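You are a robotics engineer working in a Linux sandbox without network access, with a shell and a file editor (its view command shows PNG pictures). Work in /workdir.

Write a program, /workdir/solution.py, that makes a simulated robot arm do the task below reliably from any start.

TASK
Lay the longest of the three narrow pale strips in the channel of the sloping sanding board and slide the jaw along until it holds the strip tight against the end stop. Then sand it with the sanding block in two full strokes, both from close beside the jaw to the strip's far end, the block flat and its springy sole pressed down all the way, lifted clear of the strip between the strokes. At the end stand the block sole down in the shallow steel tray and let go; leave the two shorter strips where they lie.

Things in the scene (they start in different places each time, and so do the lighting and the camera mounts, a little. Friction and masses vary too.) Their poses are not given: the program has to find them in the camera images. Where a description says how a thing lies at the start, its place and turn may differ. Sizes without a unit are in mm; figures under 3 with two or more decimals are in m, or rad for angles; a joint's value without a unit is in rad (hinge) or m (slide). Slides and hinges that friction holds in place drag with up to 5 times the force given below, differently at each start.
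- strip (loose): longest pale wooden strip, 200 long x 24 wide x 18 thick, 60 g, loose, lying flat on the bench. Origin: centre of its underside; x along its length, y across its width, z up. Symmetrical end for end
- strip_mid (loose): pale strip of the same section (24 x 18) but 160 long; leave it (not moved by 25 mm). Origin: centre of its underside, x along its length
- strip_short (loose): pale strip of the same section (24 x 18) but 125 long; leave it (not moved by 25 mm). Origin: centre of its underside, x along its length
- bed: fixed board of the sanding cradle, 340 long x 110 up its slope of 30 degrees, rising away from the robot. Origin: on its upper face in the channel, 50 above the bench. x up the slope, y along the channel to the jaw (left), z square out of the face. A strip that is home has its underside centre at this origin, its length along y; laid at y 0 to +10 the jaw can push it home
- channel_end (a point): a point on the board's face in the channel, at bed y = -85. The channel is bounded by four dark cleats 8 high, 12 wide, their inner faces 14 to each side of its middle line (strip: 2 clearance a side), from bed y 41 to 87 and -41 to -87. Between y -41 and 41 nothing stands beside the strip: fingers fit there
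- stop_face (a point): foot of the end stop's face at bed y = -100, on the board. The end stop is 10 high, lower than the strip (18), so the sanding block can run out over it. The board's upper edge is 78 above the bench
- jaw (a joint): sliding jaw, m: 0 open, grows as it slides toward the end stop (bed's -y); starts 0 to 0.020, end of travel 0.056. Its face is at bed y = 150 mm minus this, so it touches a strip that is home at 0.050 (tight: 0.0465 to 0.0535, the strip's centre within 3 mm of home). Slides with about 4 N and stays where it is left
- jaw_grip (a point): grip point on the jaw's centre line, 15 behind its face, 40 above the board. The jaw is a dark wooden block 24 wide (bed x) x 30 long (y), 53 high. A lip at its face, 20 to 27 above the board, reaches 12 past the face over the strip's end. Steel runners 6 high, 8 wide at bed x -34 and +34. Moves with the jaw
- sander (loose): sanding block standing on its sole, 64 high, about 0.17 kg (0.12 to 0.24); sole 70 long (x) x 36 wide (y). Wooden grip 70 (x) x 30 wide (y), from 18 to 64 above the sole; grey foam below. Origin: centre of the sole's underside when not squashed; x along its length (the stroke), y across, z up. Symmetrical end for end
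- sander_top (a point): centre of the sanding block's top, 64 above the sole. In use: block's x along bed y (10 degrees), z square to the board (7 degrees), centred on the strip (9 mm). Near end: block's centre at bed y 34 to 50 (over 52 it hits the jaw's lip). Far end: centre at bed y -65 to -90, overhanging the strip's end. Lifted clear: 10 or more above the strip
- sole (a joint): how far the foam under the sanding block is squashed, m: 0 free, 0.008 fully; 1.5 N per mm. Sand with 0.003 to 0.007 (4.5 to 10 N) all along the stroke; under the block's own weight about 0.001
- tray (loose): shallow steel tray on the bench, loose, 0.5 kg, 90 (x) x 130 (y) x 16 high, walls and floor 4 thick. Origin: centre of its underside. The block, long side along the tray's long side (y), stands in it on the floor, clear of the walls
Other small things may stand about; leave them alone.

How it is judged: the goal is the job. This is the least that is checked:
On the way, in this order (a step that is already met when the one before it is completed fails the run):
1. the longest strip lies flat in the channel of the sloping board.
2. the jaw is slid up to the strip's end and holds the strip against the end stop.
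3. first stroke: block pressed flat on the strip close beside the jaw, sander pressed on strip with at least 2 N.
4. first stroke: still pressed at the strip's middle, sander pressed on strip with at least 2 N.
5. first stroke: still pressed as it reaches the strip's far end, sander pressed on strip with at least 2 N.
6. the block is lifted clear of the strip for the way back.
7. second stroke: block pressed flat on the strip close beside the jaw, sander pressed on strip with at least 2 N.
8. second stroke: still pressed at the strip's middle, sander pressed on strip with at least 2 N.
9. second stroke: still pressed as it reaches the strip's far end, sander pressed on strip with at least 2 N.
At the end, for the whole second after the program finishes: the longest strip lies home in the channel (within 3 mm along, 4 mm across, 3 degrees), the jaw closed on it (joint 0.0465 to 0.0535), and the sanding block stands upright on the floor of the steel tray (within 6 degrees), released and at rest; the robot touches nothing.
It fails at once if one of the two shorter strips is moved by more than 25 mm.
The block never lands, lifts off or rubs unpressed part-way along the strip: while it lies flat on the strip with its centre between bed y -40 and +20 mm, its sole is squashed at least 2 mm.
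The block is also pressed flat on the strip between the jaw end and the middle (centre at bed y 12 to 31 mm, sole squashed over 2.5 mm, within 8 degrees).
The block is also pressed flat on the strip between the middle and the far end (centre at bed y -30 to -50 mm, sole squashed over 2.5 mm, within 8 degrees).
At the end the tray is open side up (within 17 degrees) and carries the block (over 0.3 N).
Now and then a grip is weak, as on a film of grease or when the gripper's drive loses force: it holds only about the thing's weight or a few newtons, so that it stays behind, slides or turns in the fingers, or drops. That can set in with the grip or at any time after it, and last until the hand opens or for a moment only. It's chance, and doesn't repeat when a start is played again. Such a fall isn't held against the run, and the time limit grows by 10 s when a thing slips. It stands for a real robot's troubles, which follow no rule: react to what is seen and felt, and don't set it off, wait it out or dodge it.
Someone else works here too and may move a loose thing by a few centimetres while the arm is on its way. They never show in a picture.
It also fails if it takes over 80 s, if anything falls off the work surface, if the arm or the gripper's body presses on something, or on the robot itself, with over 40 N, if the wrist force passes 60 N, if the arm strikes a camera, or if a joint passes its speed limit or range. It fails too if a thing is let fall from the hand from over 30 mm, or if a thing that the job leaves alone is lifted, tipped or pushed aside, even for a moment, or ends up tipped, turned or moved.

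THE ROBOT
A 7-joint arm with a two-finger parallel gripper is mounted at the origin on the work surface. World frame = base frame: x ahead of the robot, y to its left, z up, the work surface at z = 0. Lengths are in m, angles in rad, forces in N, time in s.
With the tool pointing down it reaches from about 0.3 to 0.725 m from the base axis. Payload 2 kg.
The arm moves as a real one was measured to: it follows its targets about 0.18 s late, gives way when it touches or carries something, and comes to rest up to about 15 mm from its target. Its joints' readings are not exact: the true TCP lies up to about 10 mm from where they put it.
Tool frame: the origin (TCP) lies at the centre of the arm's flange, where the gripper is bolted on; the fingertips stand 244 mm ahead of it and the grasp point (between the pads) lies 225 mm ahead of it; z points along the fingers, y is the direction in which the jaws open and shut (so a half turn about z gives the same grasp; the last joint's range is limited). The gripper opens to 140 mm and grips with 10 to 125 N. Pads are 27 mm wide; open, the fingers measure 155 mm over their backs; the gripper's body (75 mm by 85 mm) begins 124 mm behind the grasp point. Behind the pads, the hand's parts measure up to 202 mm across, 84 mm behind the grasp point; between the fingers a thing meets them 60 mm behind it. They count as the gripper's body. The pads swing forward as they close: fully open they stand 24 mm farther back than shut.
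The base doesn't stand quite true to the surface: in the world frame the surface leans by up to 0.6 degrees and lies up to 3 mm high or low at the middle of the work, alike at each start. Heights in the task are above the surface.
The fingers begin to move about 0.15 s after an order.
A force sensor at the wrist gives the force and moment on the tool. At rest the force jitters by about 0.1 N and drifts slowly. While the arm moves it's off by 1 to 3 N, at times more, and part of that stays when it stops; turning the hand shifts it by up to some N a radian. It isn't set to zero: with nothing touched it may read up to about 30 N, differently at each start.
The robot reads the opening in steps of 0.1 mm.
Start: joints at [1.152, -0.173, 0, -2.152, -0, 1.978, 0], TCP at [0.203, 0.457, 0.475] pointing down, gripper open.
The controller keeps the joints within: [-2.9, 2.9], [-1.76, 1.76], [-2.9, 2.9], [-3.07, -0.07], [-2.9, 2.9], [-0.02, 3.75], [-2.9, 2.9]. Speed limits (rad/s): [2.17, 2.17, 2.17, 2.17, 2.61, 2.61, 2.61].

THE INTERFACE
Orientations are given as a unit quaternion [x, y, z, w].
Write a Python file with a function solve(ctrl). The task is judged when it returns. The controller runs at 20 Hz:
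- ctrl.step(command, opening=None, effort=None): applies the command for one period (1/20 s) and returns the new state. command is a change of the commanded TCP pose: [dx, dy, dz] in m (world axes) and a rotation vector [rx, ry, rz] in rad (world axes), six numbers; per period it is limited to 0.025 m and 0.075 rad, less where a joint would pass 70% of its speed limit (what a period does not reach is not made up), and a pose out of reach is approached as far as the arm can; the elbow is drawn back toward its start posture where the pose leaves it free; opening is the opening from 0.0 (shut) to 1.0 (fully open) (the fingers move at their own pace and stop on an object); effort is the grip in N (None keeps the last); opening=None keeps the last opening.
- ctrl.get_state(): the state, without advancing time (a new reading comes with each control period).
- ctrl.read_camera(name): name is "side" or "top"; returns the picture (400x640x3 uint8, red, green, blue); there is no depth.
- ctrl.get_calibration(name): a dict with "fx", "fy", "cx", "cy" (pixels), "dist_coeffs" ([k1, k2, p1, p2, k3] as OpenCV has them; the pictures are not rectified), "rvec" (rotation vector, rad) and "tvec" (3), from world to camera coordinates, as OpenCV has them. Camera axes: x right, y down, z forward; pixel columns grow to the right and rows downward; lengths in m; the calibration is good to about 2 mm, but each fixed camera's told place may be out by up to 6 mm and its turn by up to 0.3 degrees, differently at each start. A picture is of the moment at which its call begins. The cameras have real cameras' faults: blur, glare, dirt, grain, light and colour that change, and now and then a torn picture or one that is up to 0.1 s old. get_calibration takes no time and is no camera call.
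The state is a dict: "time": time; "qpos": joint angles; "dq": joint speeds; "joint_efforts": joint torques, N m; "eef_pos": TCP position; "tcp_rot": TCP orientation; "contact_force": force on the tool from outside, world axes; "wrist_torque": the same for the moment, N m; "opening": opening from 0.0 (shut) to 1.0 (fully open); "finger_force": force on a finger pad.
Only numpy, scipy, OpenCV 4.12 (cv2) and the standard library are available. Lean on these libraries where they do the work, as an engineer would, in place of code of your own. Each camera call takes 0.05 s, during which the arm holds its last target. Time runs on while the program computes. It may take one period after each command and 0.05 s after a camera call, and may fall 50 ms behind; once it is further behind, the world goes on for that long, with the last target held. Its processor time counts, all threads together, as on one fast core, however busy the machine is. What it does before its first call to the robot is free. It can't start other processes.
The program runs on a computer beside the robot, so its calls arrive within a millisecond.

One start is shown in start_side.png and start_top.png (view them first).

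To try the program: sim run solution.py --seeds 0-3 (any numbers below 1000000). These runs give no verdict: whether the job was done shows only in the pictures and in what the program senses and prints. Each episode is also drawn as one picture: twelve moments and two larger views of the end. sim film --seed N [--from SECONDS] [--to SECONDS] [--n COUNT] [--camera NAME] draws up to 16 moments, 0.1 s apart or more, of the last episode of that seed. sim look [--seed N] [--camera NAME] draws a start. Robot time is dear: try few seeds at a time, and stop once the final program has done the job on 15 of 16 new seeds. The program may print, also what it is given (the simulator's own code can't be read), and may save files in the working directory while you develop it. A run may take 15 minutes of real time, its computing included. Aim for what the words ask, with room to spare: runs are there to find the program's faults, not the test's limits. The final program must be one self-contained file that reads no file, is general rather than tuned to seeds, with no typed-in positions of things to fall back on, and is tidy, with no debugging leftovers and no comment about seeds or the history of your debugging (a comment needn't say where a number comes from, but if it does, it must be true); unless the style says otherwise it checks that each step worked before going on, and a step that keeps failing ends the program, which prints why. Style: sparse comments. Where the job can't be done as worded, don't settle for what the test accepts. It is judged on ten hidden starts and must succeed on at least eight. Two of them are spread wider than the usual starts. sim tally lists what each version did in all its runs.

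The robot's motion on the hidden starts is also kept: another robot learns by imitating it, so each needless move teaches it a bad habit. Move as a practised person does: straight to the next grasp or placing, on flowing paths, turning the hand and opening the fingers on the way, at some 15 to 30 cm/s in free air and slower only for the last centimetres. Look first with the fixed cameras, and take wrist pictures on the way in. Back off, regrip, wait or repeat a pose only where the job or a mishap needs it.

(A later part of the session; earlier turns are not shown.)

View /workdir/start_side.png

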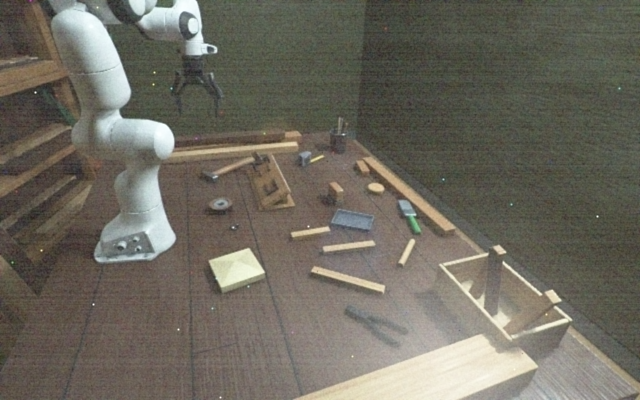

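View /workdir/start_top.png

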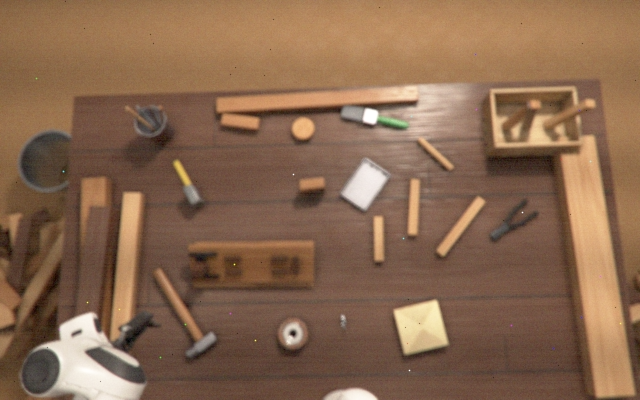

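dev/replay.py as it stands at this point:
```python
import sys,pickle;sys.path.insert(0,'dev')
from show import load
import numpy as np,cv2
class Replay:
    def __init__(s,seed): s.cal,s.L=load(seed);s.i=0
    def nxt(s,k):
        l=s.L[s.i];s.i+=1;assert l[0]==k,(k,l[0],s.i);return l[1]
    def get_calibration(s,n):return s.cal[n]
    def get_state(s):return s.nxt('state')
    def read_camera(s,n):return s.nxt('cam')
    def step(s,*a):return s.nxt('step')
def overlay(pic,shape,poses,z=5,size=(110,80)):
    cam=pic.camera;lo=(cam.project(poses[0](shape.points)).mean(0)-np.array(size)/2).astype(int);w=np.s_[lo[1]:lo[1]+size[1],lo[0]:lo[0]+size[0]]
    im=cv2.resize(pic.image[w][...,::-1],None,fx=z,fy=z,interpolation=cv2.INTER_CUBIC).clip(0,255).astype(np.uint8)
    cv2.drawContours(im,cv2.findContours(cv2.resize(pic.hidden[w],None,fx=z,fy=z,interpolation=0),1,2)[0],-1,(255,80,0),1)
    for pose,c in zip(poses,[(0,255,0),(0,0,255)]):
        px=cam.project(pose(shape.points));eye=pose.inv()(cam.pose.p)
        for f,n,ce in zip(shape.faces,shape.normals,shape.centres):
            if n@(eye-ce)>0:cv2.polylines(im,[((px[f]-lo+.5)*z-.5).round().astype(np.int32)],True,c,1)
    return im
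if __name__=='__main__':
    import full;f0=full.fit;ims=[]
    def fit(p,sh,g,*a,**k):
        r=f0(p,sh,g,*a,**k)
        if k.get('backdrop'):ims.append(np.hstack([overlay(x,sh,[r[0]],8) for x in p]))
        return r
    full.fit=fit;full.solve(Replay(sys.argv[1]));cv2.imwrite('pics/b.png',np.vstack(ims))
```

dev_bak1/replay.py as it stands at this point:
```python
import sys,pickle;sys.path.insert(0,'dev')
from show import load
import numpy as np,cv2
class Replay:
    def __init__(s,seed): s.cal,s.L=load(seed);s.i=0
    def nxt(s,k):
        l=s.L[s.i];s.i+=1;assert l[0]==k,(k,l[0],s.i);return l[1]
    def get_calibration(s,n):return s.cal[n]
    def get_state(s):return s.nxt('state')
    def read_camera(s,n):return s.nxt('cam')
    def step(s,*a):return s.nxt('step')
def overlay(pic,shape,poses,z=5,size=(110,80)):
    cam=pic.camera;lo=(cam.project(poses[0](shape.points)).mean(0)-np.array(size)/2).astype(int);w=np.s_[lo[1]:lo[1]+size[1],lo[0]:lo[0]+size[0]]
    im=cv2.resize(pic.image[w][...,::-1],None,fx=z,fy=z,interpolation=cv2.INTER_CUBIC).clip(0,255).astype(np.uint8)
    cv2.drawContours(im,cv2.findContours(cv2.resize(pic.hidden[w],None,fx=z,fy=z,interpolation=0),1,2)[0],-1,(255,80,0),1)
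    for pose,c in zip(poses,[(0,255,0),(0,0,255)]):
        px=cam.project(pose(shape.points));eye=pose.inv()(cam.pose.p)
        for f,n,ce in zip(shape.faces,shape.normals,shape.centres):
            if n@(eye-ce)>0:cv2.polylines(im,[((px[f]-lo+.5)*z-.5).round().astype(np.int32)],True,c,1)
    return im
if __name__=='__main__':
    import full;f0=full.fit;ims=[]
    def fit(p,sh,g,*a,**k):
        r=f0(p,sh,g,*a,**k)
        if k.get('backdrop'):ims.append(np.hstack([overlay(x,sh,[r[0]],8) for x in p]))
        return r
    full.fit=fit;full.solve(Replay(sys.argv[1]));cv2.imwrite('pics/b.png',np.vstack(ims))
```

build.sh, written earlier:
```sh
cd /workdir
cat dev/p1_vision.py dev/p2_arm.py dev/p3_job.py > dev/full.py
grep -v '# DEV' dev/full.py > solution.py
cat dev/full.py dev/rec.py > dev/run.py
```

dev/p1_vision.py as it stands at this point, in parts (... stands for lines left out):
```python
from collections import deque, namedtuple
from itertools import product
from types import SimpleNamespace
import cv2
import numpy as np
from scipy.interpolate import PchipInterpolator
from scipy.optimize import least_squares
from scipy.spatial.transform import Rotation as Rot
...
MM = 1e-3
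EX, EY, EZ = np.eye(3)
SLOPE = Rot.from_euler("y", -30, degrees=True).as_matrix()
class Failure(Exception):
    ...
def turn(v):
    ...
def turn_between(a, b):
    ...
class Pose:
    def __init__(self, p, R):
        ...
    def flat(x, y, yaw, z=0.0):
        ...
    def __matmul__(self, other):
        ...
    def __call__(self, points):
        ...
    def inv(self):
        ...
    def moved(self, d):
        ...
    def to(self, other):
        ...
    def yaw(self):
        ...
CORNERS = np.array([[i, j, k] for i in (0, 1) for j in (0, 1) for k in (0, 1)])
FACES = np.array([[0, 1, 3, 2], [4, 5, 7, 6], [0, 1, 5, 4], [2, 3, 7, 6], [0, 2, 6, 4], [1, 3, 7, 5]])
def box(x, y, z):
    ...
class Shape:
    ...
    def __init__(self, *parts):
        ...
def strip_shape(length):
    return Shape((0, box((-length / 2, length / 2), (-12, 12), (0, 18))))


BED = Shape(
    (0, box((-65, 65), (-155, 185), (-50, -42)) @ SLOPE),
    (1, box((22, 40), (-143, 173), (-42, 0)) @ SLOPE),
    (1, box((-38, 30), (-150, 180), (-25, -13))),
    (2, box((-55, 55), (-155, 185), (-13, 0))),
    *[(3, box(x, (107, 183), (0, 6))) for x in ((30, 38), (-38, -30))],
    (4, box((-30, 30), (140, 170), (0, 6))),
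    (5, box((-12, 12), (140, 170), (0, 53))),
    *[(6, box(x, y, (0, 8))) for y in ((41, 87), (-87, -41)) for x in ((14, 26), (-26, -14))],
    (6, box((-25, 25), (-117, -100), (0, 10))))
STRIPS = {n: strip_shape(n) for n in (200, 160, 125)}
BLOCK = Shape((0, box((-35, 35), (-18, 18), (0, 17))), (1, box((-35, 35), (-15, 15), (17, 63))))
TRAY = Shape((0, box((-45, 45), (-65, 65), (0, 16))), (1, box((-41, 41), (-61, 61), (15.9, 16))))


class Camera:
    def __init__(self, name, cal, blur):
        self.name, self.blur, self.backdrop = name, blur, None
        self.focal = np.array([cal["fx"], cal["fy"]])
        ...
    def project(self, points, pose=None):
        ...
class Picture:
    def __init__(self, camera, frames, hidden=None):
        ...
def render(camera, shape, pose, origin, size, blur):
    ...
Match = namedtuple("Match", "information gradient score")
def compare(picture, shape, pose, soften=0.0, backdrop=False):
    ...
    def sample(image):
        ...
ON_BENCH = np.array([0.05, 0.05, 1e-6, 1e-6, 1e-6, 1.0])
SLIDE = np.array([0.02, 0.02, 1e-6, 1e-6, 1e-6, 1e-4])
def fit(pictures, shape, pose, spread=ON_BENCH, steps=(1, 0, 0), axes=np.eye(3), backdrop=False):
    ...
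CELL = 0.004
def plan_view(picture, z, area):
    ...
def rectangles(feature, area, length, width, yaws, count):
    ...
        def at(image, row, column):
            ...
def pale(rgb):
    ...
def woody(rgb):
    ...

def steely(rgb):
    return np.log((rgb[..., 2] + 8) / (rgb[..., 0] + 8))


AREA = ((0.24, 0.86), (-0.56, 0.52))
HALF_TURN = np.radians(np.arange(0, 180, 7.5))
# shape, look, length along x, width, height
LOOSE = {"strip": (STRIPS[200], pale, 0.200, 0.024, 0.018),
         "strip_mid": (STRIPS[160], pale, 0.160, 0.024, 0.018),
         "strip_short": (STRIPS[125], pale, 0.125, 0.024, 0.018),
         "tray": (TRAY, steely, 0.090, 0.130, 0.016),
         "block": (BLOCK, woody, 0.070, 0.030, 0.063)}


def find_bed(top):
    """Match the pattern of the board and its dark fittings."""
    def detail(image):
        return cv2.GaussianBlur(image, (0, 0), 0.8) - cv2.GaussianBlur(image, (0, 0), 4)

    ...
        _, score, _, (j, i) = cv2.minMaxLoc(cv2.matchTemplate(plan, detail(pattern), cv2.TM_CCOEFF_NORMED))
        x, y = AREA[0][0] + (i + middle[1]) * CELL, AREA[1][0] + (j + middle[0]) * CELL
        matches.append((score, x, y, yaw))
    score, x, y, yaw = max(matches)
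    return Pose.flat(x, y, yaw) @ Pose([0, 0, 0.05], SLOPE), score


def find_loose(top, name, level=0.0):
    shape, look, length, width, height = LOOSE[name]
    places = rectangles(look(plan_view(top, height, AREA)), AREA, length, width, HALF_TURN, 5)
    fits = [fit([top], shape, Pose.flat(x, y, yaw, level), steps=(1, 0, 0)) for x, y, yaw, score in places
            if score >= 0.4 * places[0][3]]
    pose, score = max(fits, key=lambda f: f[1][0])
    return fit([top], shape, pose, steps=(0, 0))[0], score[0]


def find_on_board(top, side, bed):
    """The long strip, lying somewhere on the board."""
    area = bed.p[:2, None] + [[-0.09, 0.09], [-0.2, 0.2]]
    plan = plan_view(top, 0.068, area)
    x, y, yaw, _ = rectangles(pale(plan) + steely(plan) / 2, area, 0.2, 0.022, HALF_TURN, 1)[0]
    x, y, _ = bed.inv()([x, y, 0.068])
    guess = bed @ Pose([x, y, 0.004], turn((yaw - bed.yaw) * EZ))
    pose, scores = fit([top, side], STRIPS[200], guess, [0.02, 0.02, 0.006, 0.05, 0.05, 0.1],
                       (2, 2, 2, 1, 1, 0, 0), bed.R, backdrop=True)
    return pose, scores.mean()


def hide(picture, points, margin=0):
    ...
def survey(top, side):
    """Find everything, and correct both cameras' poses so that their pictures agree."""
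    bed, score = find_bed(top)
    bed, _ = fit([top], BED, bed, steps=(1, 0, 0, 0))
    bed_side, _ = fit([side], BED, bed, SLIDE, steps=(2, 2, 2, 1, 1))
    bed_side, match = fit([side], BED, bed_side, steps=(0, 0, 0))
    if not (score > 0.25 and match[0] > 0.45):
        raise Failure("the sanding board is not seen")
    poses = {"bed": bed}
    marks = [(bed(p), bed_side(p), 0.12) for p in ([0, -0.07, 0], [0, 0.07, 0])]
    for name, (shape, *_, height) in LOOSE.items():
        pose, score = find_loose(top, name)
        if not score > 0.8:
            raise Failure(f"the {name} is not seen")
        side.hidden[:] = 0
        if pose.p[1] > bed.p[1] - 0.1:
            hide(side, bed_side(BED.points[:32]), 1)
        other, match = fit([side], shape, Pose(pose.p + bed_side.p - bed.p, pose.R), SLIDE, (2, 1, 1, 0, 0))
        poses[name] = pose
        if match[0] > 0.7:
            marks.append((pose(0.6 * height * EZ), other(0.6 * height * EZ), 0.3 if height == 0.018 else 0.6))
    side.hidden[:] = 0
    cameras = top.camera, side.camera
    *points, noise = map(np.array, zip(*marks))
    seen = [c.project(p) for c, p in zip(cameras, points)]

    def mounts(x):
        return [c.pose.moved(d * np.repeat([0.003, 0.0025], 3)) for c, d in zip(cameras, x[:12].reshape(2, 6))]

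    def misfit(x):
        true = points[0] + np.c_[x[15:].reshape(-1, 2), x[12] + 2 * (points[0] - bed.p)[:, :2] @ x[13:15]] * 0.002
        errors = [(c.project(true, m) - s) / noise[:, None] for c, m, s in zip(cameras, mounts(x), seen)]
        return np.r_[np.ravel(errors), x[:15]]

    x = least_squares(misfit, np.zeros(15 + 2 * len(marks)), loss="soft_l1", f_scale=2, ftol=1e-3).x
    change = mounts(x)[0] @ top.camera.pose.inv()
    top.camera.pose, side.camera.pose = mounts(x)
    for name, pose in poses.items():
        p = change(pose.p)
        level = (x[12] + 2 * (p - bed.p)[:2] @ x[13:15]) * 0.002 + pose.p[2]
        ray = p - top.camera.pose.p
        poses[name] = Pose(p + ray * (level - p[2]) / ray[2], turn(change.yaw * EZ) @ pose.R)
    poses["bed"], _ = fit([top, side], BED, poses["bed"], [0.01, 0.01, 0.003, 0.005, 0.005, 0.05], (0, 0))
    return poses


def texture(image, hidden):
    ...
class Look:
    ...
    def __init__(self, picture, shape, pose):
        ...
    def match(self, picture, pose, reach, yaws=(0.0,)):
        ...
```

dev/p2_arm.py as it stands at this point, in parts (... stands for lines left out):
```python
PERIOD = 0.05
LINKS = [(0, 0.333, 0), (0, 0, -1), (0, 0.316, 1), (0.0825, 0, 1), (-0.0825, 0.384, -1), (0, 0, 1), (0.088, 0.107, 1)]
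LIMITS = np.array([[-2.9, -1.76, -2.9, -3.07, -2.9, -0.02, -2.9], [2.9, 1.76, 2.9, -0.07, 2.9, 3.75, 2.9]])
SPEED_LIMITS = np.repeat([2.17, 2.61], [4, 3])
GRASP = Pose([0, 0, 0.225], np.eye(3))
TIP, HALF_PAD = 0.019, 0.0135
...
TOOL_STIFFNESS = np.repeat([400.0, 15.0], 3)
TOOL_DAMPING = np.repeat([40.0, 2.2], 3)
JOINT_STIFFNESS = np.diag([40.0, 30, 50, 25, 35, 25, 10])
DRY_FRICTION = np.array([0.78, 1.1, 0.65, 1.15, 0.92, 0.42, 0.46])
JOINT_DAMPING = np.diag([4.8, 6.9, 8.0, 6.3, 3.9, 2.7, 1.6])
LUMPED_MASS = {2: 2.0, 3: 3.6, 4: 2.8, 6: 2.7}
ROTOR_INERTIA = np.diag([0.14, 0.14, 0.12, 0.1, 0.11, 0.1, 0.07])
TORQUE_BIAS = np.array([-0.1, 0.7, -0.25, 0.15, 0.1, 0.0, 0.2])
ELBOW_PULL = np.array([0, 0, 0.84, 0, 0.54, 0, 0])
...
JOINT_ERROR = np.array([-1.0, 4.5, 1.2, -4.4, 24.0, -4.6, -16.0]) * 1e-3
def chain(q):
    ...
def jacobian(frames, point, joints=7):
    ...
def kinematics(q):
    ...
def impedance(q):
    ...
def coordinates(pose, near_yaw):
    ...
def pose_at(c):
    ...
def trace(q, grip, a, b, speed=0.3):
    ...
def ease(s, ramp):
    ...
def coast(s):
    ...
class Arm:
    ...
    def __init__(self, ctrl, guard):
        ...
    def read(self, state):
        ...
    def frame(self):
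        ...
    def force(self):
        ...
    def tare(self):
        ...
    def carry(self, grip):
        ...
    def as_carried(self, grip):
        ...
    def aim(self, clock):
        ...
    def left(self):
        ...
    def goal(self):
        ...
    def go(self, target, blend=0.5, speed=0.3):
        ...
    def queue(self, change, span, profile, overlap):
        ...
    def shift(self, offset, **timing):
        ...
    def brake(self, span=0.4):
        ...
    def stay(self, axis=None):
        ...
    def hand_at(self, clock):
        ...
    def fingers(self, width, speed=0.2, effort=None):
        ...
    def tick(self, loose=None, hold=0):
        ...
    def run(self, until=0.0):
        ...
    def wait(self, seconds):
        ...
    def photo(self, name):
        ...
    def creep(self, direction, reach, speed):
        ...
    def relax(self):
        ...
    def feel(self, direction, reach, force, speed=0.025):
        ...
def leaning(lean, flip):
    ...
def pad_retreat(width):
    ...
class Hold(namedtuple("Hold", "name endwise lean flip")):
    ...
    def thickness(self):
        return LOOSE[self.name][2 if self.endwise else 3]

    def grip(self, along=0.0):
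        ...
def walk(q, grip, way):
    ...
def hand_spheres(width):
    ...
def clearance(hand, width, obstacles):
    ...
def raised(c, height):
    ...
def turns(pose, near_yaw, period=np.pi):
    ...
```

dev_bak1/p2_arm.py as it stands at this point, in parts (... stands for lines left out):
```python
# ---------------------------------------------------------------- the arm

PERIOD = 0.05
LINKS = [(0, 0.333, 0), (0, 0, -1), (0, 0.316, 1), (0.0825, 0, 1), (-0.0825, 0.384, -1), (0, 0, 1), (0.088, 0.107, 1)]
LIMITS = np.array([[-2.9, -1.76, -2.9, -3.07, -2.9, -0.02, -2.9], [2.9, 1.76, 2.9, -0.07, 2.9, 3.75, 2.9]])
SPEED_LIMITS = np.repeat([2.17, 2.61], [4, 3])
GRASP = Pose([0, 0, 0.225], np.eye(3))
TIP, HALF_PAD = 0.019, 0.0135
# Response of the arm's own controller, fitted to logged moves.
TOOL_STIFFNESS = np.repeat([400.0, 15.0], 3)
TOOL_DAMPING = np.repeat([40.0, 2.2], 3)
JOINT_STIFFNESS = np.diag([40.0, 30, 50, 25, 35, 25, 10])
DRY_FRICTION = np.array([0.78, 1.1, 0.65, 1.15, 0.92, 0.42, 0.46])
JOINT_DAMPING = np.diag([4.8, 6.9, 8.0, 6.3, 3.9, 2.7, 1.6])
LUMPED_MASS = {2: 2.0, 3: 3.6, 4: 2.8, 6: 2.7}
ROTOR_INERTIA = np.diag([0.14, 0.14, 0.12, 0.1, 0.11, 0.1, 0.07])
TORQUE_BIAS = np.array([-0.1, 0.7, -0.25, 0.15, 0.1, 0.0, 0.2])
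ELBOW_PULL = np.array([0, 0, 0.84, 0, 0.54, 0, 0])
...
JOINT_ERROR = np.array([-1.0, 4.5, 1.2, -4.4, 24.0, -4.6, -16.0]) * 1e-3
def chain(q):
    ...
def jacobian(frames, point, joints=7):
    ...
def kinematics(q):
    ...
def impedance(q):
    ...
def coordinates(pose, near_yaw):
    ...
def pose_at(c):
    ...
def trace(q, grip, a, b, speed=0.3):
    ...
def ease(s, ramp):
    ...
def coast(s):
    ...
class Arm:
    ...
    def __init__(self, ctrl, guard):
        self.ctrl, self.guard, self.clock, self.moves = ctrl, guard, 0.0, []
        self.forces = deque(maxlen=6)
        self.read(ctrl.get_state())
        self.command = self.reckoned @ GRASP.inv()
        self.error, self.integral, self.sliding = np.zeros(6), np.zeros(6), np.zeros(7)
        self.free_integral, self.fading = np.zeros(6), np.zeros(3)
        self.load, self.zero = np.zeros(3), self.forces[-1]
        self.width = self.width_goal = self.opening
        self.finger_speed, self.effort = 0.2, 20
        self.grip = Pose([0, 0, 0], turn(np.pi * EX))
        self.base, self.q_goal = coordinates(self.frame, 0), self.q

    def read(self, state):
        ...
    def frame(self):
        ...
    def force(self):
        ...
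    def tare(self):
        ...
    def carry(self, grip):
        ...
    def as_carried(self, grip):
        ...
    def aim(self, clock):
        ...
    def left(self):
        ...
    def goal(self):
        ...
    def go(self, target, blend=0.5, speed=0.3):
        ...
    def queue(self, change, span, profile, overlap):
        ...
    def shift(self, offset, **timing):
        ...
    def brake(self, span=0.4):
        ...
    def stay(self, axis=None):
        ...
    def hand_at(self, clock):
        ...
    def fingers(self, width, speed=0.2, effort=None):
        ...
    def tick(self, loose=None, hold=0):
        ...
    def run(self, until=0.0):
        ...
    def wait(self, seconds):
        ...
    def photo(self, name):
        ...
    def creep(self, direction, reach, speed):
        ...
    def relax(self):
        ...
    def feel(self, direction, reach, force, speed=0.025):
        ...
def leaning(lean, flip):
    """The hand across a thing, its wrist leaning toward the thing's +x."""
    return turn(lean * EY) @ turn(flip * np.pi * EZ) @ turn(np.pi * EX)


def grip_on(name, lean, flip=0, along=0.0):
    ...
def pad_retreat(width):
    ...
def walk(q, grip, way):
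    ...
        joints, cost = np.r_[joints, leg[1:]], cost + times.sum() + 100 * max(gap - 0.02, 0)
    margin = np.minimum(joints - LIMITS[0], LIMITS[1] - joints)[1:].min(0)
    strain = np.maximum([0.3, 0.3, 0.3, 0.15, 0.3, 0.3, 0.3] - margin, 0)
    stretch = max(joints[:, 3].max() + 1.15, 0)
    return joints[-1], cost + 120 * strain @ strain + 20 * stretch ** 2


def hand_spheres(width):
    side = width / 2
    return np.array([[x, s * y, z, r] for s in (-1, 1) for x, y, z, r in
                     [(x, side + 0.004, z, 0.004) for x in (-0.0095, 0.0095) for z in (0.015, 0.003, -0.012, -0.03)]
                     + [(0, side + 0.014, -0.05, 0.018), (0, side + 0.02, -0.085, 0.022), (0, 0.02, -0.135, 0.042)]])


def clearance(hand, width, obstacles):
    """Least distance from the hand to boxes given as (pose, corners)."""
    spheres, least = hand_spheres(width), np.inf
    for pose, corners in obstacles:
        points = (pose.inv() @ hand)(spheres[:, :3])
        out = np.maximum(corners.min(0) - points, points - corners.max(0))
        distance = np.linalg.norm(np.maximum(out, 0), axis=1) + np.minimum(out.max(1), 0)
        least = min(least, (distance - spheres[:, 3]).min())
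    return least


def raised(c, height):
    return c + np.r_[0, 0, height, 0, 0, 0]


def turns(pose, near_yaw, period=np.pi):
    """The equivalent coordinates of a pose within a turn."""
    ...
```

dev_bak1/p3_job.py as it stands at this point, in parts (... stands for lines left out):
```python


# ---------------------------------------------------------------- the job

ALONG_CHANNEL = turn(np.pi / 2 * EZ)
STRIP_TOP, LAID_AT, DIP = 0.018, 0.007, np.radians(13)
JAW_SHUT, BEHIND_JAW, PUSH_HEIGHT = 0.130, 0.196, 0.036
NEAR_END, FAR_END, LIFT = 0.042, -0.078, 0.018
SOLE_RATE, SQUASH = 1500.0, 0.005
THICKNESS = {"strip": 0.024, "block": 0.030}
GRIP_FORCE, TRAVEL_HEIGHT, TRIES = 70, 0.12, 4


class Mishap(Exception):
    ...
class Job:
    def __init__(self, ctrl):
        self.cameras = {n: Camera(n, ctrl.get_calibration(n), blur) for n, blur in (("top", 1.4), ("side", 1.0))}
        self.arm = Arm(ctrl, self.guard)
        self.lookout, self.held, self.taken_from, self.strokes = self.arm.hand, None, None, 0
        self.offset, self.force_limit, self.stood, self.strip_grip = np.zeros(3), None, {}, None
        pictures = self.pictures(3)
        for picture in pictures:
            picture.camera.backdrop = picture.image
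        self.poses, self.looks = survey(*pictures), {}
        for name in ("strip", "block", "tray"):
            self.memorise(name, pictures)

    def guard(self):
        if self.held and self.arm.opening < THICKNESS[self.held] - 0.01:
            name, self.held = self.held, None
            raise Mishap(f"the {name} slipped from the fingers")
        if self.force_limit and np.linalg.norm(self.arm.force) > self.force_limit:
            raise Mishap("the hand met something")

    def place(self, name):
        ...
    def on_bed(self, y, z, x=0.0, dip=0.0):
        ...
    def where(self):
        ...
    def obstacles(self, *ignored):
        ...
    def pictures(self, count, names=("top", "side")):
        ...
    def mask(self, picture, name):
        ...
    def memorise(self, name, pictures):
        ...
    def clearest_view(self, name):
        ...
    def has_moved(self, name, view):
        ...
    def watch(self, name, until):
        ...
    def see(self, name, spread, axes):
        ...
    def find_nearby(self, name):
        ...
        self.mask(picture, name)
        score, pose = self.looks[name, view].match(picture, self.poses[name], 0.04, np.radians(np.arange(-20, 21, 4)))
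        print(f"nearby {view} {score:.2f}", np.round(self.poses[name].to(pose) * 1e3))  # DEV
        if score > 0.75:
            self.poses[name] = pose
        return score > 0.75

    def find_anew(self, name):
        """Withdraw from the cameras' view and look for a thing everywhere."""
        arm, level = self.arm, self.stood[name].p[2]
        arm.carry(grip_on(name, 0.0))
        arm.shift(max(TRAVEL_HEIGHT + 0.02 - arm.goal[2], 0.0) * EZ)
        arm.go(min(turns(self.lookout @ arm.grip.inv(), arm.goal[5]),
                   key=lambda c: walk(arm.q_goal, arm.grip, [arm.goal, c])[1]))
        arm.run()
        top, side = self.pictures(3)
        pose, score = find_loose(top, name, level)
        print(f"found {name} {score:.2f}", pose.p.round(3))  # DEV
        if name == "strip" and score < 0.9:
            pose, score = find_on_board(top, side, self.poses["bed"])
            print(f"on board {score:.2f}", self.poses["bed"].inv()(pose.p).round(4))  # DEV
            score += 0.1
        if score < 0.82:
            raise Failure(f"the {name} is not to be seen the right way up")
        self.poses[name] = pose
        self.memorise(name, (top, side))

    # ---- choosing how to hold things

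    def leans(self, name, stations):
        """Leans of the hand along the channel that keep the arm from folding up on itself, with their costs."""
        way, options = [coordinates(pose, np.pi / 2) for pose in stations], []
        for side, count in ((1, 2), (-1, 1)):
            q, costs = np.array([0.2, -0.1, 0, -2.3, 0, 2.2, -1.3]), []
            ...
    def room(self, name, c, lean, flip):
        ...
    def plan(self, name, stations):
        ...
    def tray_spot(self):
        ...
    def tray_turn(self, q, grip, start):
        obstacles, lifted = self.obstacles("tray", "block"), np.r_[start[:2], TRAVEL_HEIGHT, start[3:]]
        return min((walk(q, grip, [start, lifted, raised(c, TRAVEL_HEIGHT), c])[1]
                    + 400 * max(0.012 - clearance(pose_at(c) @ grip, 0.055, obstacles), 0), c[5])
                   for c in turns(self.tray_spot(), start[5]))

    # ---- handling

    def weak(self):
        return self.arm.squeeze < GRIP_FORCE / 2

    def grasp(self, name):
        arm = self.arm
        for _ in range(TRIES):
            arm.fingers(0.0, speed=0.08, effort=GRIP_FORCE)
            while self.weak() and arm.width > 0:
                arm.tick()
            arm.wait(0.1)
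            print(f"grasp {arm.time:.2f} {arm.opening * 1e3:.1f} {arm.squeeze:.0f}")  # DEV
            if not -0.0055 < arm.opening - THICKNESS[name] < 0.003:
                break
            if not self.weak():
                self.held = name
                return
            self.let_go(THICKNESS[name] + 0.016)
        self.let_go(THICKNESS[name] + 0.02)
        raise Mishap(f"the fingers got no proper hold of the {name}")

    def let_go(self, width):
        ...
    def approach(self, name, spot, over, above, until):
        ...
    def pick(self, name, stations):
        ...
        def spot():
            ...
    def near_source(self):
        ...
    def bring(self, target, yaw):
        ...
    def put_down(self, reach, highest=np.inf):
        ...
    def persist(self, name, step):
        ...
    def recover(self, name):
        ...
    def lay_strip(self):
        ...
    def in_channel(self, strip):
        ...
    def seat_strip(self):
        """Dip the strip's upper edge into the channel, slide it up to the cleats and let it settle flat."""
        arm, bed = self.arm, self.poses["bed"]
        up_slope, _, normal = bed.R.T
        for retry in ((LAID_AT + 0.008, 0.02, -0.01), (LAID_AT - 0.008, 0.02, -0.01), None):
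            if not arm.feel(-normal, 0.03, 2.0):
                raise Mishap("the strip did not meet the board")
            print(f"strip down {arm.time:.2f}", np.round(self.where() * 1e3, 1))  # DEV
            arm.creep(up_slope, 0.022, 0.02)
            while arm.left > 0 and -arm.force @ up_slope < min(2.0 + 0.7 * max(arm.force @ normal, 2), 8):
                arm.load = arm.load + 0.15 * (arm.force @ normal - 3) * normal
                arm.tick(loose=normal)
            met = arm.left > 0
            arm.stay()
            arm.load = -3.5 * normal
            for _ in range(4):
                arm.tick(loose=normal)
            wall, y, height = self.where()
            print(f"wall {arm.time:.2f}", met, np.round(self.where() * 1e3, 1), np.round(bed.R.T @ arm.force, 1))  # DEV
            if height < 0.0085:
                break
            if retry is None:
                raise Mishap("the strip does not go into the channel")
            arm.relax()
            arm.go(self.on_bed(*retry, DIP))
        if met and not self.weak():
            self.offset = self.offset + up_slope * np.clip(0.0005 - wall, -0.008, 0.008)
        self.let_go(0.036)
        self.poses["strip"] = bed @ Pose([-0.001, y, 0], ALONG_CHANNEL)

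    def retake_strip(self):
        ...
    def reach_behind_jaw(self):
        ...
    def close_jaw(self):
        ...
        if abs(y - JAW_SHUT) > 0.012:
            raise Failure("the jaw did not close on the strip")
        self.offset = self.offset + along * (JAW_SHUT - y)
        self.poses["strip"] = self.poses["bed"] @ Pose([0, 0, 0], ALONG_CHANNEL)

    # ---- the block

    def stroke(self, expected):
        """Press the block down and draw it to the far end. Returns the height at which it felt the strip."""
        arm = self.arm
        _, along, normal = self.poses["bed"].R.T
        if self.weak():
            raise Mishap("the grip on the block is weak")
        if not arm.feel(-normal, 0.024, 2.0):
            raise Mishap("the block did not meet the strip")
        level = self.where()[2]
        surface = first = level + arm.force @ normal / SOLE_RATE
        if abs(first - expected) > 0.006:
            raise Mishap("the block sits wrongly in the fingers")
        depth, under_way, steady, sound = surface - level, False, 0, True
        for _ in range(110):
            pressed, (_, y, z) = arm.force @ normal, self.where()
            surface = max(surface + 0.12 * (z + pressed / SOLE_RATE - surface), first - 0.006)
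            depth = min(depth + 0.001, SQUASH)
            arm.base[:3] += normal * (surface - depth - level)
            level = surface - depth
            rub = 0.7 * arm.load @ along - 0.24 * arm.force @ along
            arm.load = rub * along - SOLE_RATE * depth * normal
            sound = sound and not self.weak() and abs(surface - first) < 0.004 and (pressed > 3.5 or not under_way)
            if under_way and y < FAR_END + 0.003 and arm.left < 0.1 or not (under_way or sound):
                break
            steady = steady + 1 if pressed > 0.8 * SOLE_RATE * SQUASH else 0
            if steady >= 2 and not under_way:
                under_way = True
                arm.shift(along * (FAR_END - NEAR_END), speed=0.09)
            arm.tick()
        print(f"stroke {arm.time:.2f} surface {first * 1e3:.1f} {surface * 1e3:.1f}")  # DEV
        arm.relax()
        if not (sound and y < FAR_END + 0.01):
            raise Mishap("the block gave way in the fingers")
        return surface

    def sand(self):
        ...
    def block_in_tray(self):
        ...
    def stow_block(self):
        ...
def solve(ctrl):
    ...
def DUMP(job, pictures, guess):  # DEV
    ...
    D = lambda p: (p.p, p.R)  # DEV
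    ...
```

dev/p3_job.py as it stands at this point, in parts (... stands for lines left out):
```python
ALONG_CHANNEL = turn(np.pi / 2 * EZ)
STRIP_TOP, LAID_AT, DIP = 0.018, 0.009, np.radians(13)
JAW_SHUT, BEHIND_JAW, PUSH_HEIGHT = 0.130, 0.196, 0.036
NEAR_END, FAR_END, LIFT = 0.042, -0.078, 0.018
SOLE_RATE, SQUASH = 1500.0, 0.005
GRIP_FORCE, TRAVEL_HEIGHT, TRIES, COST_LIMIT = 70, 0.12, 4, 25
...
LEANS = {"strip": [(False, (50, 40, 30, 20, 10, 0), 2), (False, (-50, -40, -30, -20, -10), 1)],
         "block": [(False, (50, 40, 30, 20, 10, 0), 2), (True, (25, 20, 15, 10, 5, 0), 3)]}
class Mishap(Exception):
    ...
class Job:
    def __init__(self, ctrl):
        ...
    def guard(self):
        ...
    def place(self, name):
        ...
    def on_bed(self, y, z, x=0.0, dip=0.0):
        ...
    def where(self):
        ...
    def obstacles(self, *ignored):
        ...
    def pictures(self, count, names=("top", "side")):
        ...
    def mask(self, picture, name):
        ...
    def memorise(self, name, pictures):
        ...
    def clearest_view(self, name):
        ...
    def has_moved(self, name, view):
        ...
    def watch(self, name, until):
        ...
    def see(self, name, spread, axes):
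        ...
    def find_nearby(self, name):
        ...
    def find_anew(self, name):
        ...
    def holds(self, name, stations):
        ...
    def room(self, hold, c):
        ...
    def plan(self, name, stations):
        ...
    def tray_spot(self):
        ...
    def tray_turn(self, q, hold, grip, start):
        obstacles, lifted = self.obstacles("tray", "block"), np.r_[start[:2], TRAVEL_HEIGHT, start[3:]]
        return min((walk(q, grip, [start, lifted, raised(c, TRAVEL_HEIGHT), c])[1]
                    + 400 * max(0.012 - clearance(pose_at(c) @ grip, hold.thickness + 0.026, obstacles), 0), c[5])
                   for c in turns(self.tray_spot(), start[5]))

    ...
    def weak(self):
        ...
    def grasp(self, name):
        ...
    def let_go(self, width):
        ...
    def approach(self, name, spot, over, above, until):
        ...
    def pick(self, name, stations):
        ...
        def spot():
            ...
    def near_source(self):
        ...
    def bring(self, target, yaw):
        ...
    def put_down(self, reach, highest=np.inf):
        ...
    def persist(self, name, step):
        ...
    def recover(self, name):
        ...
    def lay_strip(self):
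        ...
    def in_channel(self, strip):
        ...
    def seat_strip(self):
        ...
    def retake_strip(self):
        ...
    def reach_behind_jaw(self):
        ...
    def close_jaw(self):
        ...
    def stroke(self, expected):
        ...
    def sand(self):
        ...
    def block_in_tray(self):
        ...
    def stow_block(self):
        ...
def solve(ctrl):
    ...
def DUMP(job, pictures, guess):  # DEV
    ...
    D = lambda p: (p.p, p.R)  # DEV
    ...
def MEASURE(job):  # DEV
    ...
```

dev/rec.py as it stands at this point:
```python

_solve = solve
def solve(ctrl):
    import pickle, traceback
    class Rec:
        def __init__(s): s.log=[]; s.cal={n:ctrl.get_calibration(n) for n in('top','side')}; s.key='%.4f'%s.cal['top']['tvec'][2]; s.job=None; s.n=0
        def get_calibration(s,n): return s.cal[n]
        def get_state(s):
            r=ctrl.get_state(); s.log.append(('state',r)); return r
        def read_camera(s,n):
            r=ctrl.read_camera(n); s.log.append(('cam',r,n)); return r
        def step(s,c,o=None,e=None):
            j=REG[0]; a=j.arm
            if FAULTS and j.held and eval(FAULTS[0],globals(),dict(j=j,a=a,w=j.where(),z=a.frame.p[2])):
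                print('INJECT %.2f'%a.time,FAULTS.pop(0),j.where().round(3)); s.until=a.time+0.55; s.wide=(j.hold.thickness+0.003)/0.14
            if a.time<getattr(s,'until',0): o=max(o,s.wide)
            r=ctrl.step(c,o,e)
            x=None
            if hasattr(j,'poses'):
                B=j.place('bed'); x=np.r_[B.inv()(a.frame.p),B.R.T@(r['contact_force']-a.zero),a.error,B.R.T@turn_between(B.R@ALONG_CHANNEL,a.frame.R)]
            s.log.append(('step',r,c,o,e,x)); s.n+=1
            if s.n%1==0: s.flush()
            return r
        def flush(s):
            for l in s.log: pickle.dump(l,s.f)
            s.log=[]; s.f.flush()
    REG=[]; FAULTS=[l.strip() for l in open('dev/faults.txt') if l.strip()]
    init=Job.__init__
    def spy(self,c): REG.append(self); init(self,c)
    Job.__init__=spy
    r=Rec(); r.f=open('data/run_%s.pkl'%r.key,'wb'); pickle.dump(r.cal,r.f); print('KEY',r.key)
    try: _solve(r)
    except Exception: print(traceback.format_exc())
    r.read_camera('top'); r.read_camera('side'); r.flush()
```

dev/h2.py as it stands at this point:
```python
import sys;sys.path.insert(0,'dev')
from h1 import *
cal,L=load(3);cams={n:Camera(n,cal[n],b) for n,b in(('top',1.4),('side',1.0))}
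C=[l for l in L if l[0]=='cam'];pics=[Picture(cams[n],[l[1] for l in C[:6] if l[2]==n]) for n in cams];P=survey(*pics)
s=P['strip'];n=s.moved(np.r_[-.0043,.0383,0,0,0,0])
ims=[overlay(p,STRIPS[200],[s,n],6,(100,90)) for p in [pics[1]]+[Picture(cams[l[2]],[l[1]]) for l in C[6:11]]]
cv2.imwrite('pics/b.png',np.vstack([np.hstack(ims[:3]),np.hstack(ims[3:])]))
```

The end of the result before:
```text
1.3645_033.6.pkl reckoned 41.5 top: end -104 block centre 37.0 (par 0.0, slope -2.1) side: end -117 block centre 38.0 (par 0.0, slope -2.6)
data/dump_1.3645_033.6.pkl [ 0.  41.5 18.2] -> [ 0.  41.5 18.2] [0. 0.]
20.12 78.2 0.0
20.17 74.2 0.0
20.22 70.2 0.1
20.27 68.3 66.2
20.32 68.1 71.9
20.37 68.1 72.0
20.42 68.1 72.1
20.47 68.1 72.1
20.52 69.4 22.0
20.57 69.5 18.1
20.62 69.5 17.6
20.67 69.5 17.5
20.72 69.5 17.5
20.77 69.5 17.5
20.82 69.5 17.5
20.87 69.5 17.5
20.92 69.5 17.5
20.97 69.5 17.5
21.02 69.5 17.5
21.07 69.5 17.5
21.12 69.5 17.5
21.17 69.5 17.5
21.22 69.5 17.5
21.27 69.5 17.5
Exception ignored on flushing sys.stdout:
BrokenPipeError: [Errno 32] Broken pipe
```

```bash
cd /workdir && python3 - <<'E'
def sub(p,a,b,n=1):
    assert p.count(a)>=1,a
    return p.replace(a,b)
p=open('dev/p1_vision.py').read()
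p=sub(p,'''TRAY = Shape(''','''ON_ITS_SIDE = Pose([0, 0.041, 0.019], turn(np.radians(93.5) * EX))
FALLEN_BLOCK = Shape(*enumerate(ON_ITS_SIDE(BLOCK.points).reshape(2, 8, 3)))
TRAY = Shape(''')
p=sub(p,'''# shape, look, length along x, width, height
LOOSE = {"strip": (STRIPS[200], pale, 0.200, 0.024, 0.018),
         "strip_mid": (STRIPS[160], pale, 0.160, 0.024, 0.018),
         "strip_short": (STRIPS[125], pale, 0.125, 0.024, 0.018),
         "tray": (TRAY, steely, 0.090, 0.130, 0.016),
         "block": (BLOCK, woody, 0.070, 0.030, 0.063)}
''','''Kind = namedtuple("Kind", "shape colour length width height")
LOOSE = {"strip": Kind(strip_shape(200), pale, 0.200, 0.024, 0.018),
         "strip_mid": Kind(strip_shape(160), pale, 0.160, 0.024, 0.018),
         "strip_short": Kind(strip_shape(125), pale, 0.125, 0.024, 0.018),
         "tray": Kind(TRAY, steely, 0.090, 0.130, 0.016),
         "block": Kind(BLOCK, woody, 0.070, 0.030, 0.063)}
FALLEN = Kind(FALLEN_BLOCK, woody, 0.070, 0.046, 0.032)
''')
p=sub(p,"STRIPS = {n: strip_shape(n) for n in (200, 160, 125)}\n","")
p=sub(p,"STRIPS[200], guess",'LOOSE["strip"].shape, guess')
old=p[p.index('def find_loose('):p.index('def find_on_board(')]
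p=p.replace(old,'''def find_loose(top, kind, level=0.0, flips=(0,)):
    places = rectangles(kind.colour(plan_view(top, kind.height, AREA)), AREA, kind.length, kind.width, HALF_TURN, 5)
    fits = [fit([top], kind.shape, Pose.flat(x, y, yaw + flip * np.pi, level), steps=(1, 0, 0))
            for (x, y, yaw, score), flip in product(places, flips) if score >= min(0.4 * places[0][3], places[0][3])]
    pose, score = max(fits, key=lambda f: f[1][0])
    return fit([top], kind.shape, pose, steps=(0, 0))[0], score[0]


''')
p=sub(p,'''    for name, (shape, *_, height) in LOOSE.items():
        pose, score = find_loose(top, name)''','''    for name, kind in LOOSE.items():
        pose, score = find_loose(top, kind)''')
p=sub(p,"fit([side], shape, Pose(pose.p","fit([side], kind.shape, Pose(pose.p")
p=sub(p,'''            marks.append((pose(0.6 * height * EZ), other(0.6 * height * EZ), 0.3 if height == 0.018 else 0.6))''','''            middle = 0.6 * kind.height * EZ
            marks.append((pose(middle), other(middle), 0.3 if "strip" in name else 0.6))''')
open('dev/p1_vision.py','w').write(p)

p=open('dev/p2_arm.py').read()
p=sub(p,"return LOOSE[self.name][2 if self.endwise else 3]","return LOOSE[self.name].length if self.endwise else LOOSE[self.name].width")
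p=sub(p,"TIP, HALF_PAD","POINTING_DOWN = Pose([0, 0, 0], turn(np.pi * EX))\nTIP, HALF_PAD")
p=sub(p,"self.grip = Pose([0, 0, 0], turn(np.pi * EX))","self.grip = POINTING_DOWN")
p=sub(p,"@ turn(flip * np.pi * EZ) @ turn(np.pi * EX)","@ turn(flip * np.pi * EZ) @ POINTING_DOWN.R")
old=p[p.index('def hand_spheres('):p.index('def clearance(')]
p=p.replace(old,'''def hand_spheres(width):
    side = width / 2
    half = [(x, side + 0.004, z, 0.004) for x in (-0.0095, 0.0095) for z in (0.015, 0.003, -0.012, -0.03)]
    half += [(0, side + 0.014, -0.05, 0.018), (0, side + 0.02, -0.085, 0.022), (0, 0.02, -0.135, 0.042)]
    return np.r_[half, np.multiply(half, [1, -1, 1, 1]), [(0, 0, -0.22, 0.05), (0, 0, -0.33, 0.1)]]


''')
open('dev/p2_arm.py','w').write(p)

p=open('dev/p3_job.py').read()
import re
p=re.sub(r'LOOSE\[([\w.]+)\]\[0\]',r'LOOSE[\1].shape',p)
p=sub(p,"NEAR_END, FAR_END, LIFT = 0.042","NEAR_END, FAR_END, LIFT = 0.043")
p=sub(p,'''        self.lookout, self.held, self.taken_from, self.strokes = self.arm.hand, None, None, 0
        self.offset, self.force_limit, self.stood, self.hold, self.strip_grip = np.zeros(3), None, {}, None, None
''','''        self.held = self.hold = self.strip_grip = self.taken_from = self.force_limit = None
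        self.lookout, self.offset, self.stood = self.arm.hand, np.zeros(3), {}
        self.weakened, self.strokes = False, 0
''')
p=sub(p,'''    def guard(self):
''','''    def guard(self):
        self.weakened = self.weakened or not self.firm()
''')
p=sub(p,'''    def weak(self):
        return self.arm.squeeze < GRIP_FORCE / 2
''','''    def firm(self):
        return self.arm.squeeze > GRIP_FORCE / 2
''')
p=sub(p,"while self.weak() and arm.width > 0:","while not self.firm() and arm.width > 0:")
p=sub(p,'''            if not self.weak():
                self.held = name
''','''            if self.firm():
                self.held, self.weakened = name, False
''')
p=p.replace("self.weak()","self.weakened")
p=sub(p,"if retry is None:","if retry is None or self.weakened:")
old=p[p.index('    def find_anew('):p.index('    # ---- choosing')]
p=p.replace(old,'''    def withdraw(self):
        """Clear the cameras' view and take their pictures."""
        arm = self.arm
        arm.carry(POINTING_DOWN)
        arm.shift(max(TRAVEL_HEIGHT + 0.06 - arm.goal[2], 0.0) * EZ)
        arm.go(min(turns(self.lookout @ arm.grip.inv(), arm.goal[5]),
                   key=lambda c: walk(arm.q_goal, arm.grip, [arm.goal, c])[1]))
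        arm.run()
        return self.pictures(3)

    def find_anew(self, name):
        """Look for a thing everywhere; a block that lies on its side is stood up."""
        level, (top, side) = self.stood[name].p[2], self.withdraw()
        pose, score = find_loose(top, LOOSE[name], level)
        print(f"found {name} {score:.2f}", pose.p.round(3))  # DEV
        if name == "block":
            fallen, match = find_loose(top, FALLEN, level, (0, 1))
            print(f"fallen {match:.2f}", fallen.p.round(3))  # DEV
            if match > max(score, 0.82):
                self.stand_block(Pose(fallen.p - self.offset, fallen.R) @ ON_ITS_SIDE)
                top, side = self.withdraw()
                pose, score = find_loose(top, LOOSE[name], level)
        elif score < 0.9:
            pose, score = find_on_board(top, side, self.poses["bed"])
            print(f"on board {score:.2f}", self.poses["bed"].inv()(pose.p).round(4))  # DEV
            score += 0.1
        if score < 0.85:
            raise Failure(f"the {name} is not to be seen in a pose from which it can be taken")
        self.poses[name] = pose
        self.memorise(name, (top, side))

''')
p=sub(p,'''    def stroke(self, expected):
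        """Press the block down and draw it to the far end. Returns the height at which it felt the strip."""
        arm = self.arm
        _, along, normal = self.poses["bed"].R.T
        if self.weakened:
            raise Mishap("the grip on the block is weak")
        if not arm.feel(-normal, 0.024, 2.0):
            raise Mishap("the block did not meet the strip")
        level = self.where()[2]
        surface = first = level + arm.force @ normal / SOLE_RATE
        if abs(first - expected) > 0.006:
            raise Mishap("the block sits wrongly in the fingers")
''','''    def stand_block(self, lying):
        """Take the fallen block by its ends, roll it upright and stand it where it was taken from."""
        arm, options = self.arm, []
        start, obstacles, spot = arm.goal, self.obstacles("block"), self.stood["block"].p - self.offset
        for lean, flip in product(np.radians([45, 60, 72]), (0, 1)):
            hold, R = Hold("block", True, lean, flip), leaning(lean, flip)
            grip = Pose.flat(0, 0, np.pi / 2) @ Pose(0.042 * EZ - 0.014 * R[:, 2], R)
            pick = coordinates(lying @ grip @ arm.grip.inv(), start[5])
            q, cost = walk(arm.q, arm.grip, [start, raised(pick, TRAVEL_HEIGHT), pick])
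            cost += 2 * lean ** 2 + crowding(lying @ grip, 0.1, obstacles)
            for yaw in np.arange(8 if cost < COST_LIMIT else 0) * np.pi / 4:
                hand = Pose(spot, turn(yaw * EZ)) @ grip
                stand = coordinates(hand @ arm.grip.inv(), pick[5])
                way = [pick, raised(pick, TRAVEL_HEIGHT), raised(stand, TRAVEL_HEIGHT), raised(stand, 0.01)]
                options.append((cost + walk(q, arm.grip, way)[1] + crowding(hand, 0.1, obstacles), hold, way))
        cost, self.hold, way = min(options, key=lambda o: o[0], default=(COST_LIMIT, None, None))
        print(f"stand {arm.time:.2f} {cost:.1f}", self.hold, way and np.round(way, 2))  # DEV
        if cost >= COST_LIMIT:
            raise Failure("the block has fallen over where the hand cannot stand it up")
        arm.fingers(0.1)
        arm.go(way[1])
        arm.go(way[0])
        self.force_limit, self.taken_from = 22, way[0]
        arm.run()
        self.grasp("block")
        for c in way[1:]:
            arm.go(c)
        arm.run(until=0.35)
        self.force_limit = None
        self.put_down(0.03)

    def touch_strip(self, expected):
        """Set the block on the strip, moving it on if it lands on the jaw's lip. Returns the strip's height."""
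        arm = self.arm
        _, along, normal = self.poses["bed"].R.T
        for step in (0.0, 0.008):
            if step:
                arm.relax()
                arm.shift(0.006 * normal - step * along)
            if self.weakened:
                raise Mishap("the grip on the block is weak")
            if not arm.feel(-normal, 0.026, 2.0):
                raise Mishap("the block did not meet the strip")
            surface = self.where()[2] + arm.force @ normal / SOLE_RATE
            if abs(surface - expected) < 0.006:
                self.offset = self.offset + step * along
                return surface
        raise Mishap("the block sits wrongly in the fingers")

    def stroke(self, expected):
        """Press the block down and draw it to the far end. Returns the height at which it felt the strip."""
        arm = self.arm
        _, along, normal = self.poses["bed"].R.T
        surface = first = self.touch_strip(expected)
        level = self.where()[2]
''')
p=sub(p,"400 * max(0.012 - clearance(pose_at(c) @ grip, hold.thickness + 0.026, obstacles), 0)","crowding(pose_at(c) @ grip, hold.thickness + 0.026, obstacles)")
open('dev/p3_job.py','w').write(p)
p=open('dev/p2_arm.py').read()
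p=sub(p,"def raised(","def crowding(hand, width, obstacles):\n    return 400 * max(0.012 - clearance(hand, width, obstacles), 0)\n\n\ndef raised(")
open('dev/p2_arm.py','w').write(p)
p=open('dev/rec.py').read()
p=sub(p,"s.until=a.time+0.55; s.wide=(j.hold.thickness+0.003)/0.14","s.until=a.time+0.9; s.wide=(j.hold.thickness+0.008)/0.14")
open('dev/rec.py','w').write(p)
E
sh dev/build.sh; cat > dev/t13.py <<'E'
import sys;sys.path.insert(0,'dev')
from replay import *
import full
from full import *
np.set_printoptions(precision=2,suppress=True,linewidth=200);ims=[]
for seed in sys.argv[1:]:
    r=Replay(seed);j=Job(r);C=[l for l in r.L if l[0]=='cam'][-8:-2]
    top=Picture(j.cameras['top'],[l[1] for l in C if l[2]=='top'])
    p,s=find_loose(top,LOOSE['block']);f,m=find_loose(top,FALLEN,0,(0,1));print(seed,s,m,f.p,f.yaw)
    print('flipped',fit([top],FALLEN.shape,f@Pose.flat(0,0.018,np.pi),steps=(1,0,0))[1])
    first=Picture(j.cameras['top'],[l[1] for l in r.L if l[0]=='cam' and l[2]=='top'][:3]);print('standing',find_loose(first,LOOSE['block'])[1],find_loose(first,FALLEN,0,(0,1))[1])
    ims.append(overlay(top,FALLEN.shape,[f],8,(70,60)))
    j.stood['block']=j.poses['block']
    try:j.arm.tick=None;j.stand_block(f@ON_ITS_SIDE)
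    except Exception as e:print(e)
cv2.imwrite('pics/b.png',np.hstack(ims))
E
OPENBLAS_NUM_THREADS=1 python3 dev/t13.py 15 16
```

View /workdir/pics/b.png

```text
15 0.8044131641131816 0.9104367562863321 [ 0.66 -0.08 -0.  ] -0.7564845692952166
flipped [0.82]
standing 0.9595133707975082 0.8685623761908785
stand 0.30 16.6 Hold(name='block', endwise=True, lean=np.float64(1.2566370614359172), flip=0) [[ 0.65 -0.08  0.03  0.27 -0.26  0.81]
 [ 0.65 -0.08  0.15  0.27 -0.26  0.81]
 [ 0.65  0.14  0.17  1.26 -0.   -1.57]
 [ 0.65  0.14  0.06  1.26 -0.   -1.57]]
'NoneType' object is not callable
16 0.788251937084808 0.9222425072976645 [ 0.31  0.14 -0.  ] -1.2234333601874599
flipped [0.91]
standing 0.9445500475444126 0.7083515323445317
stand 0.30 55.5 Hold(name='block', endwise=True, lean=np.float64(1.2566370614359172), flip=0) [[ 0.31  0.14  0.03  0.13 -0.35  0.35]
 [ 0.31  0.14  0.15  0.13 -0.35  0.35]
 [ 0.58  0.23  0.17  1.26 -0.   -1.57]
 [ 0.58  0.23  0.06  1.26 -0.   -1.57]]
the block has fallen over where the hand cannot stand it up
```

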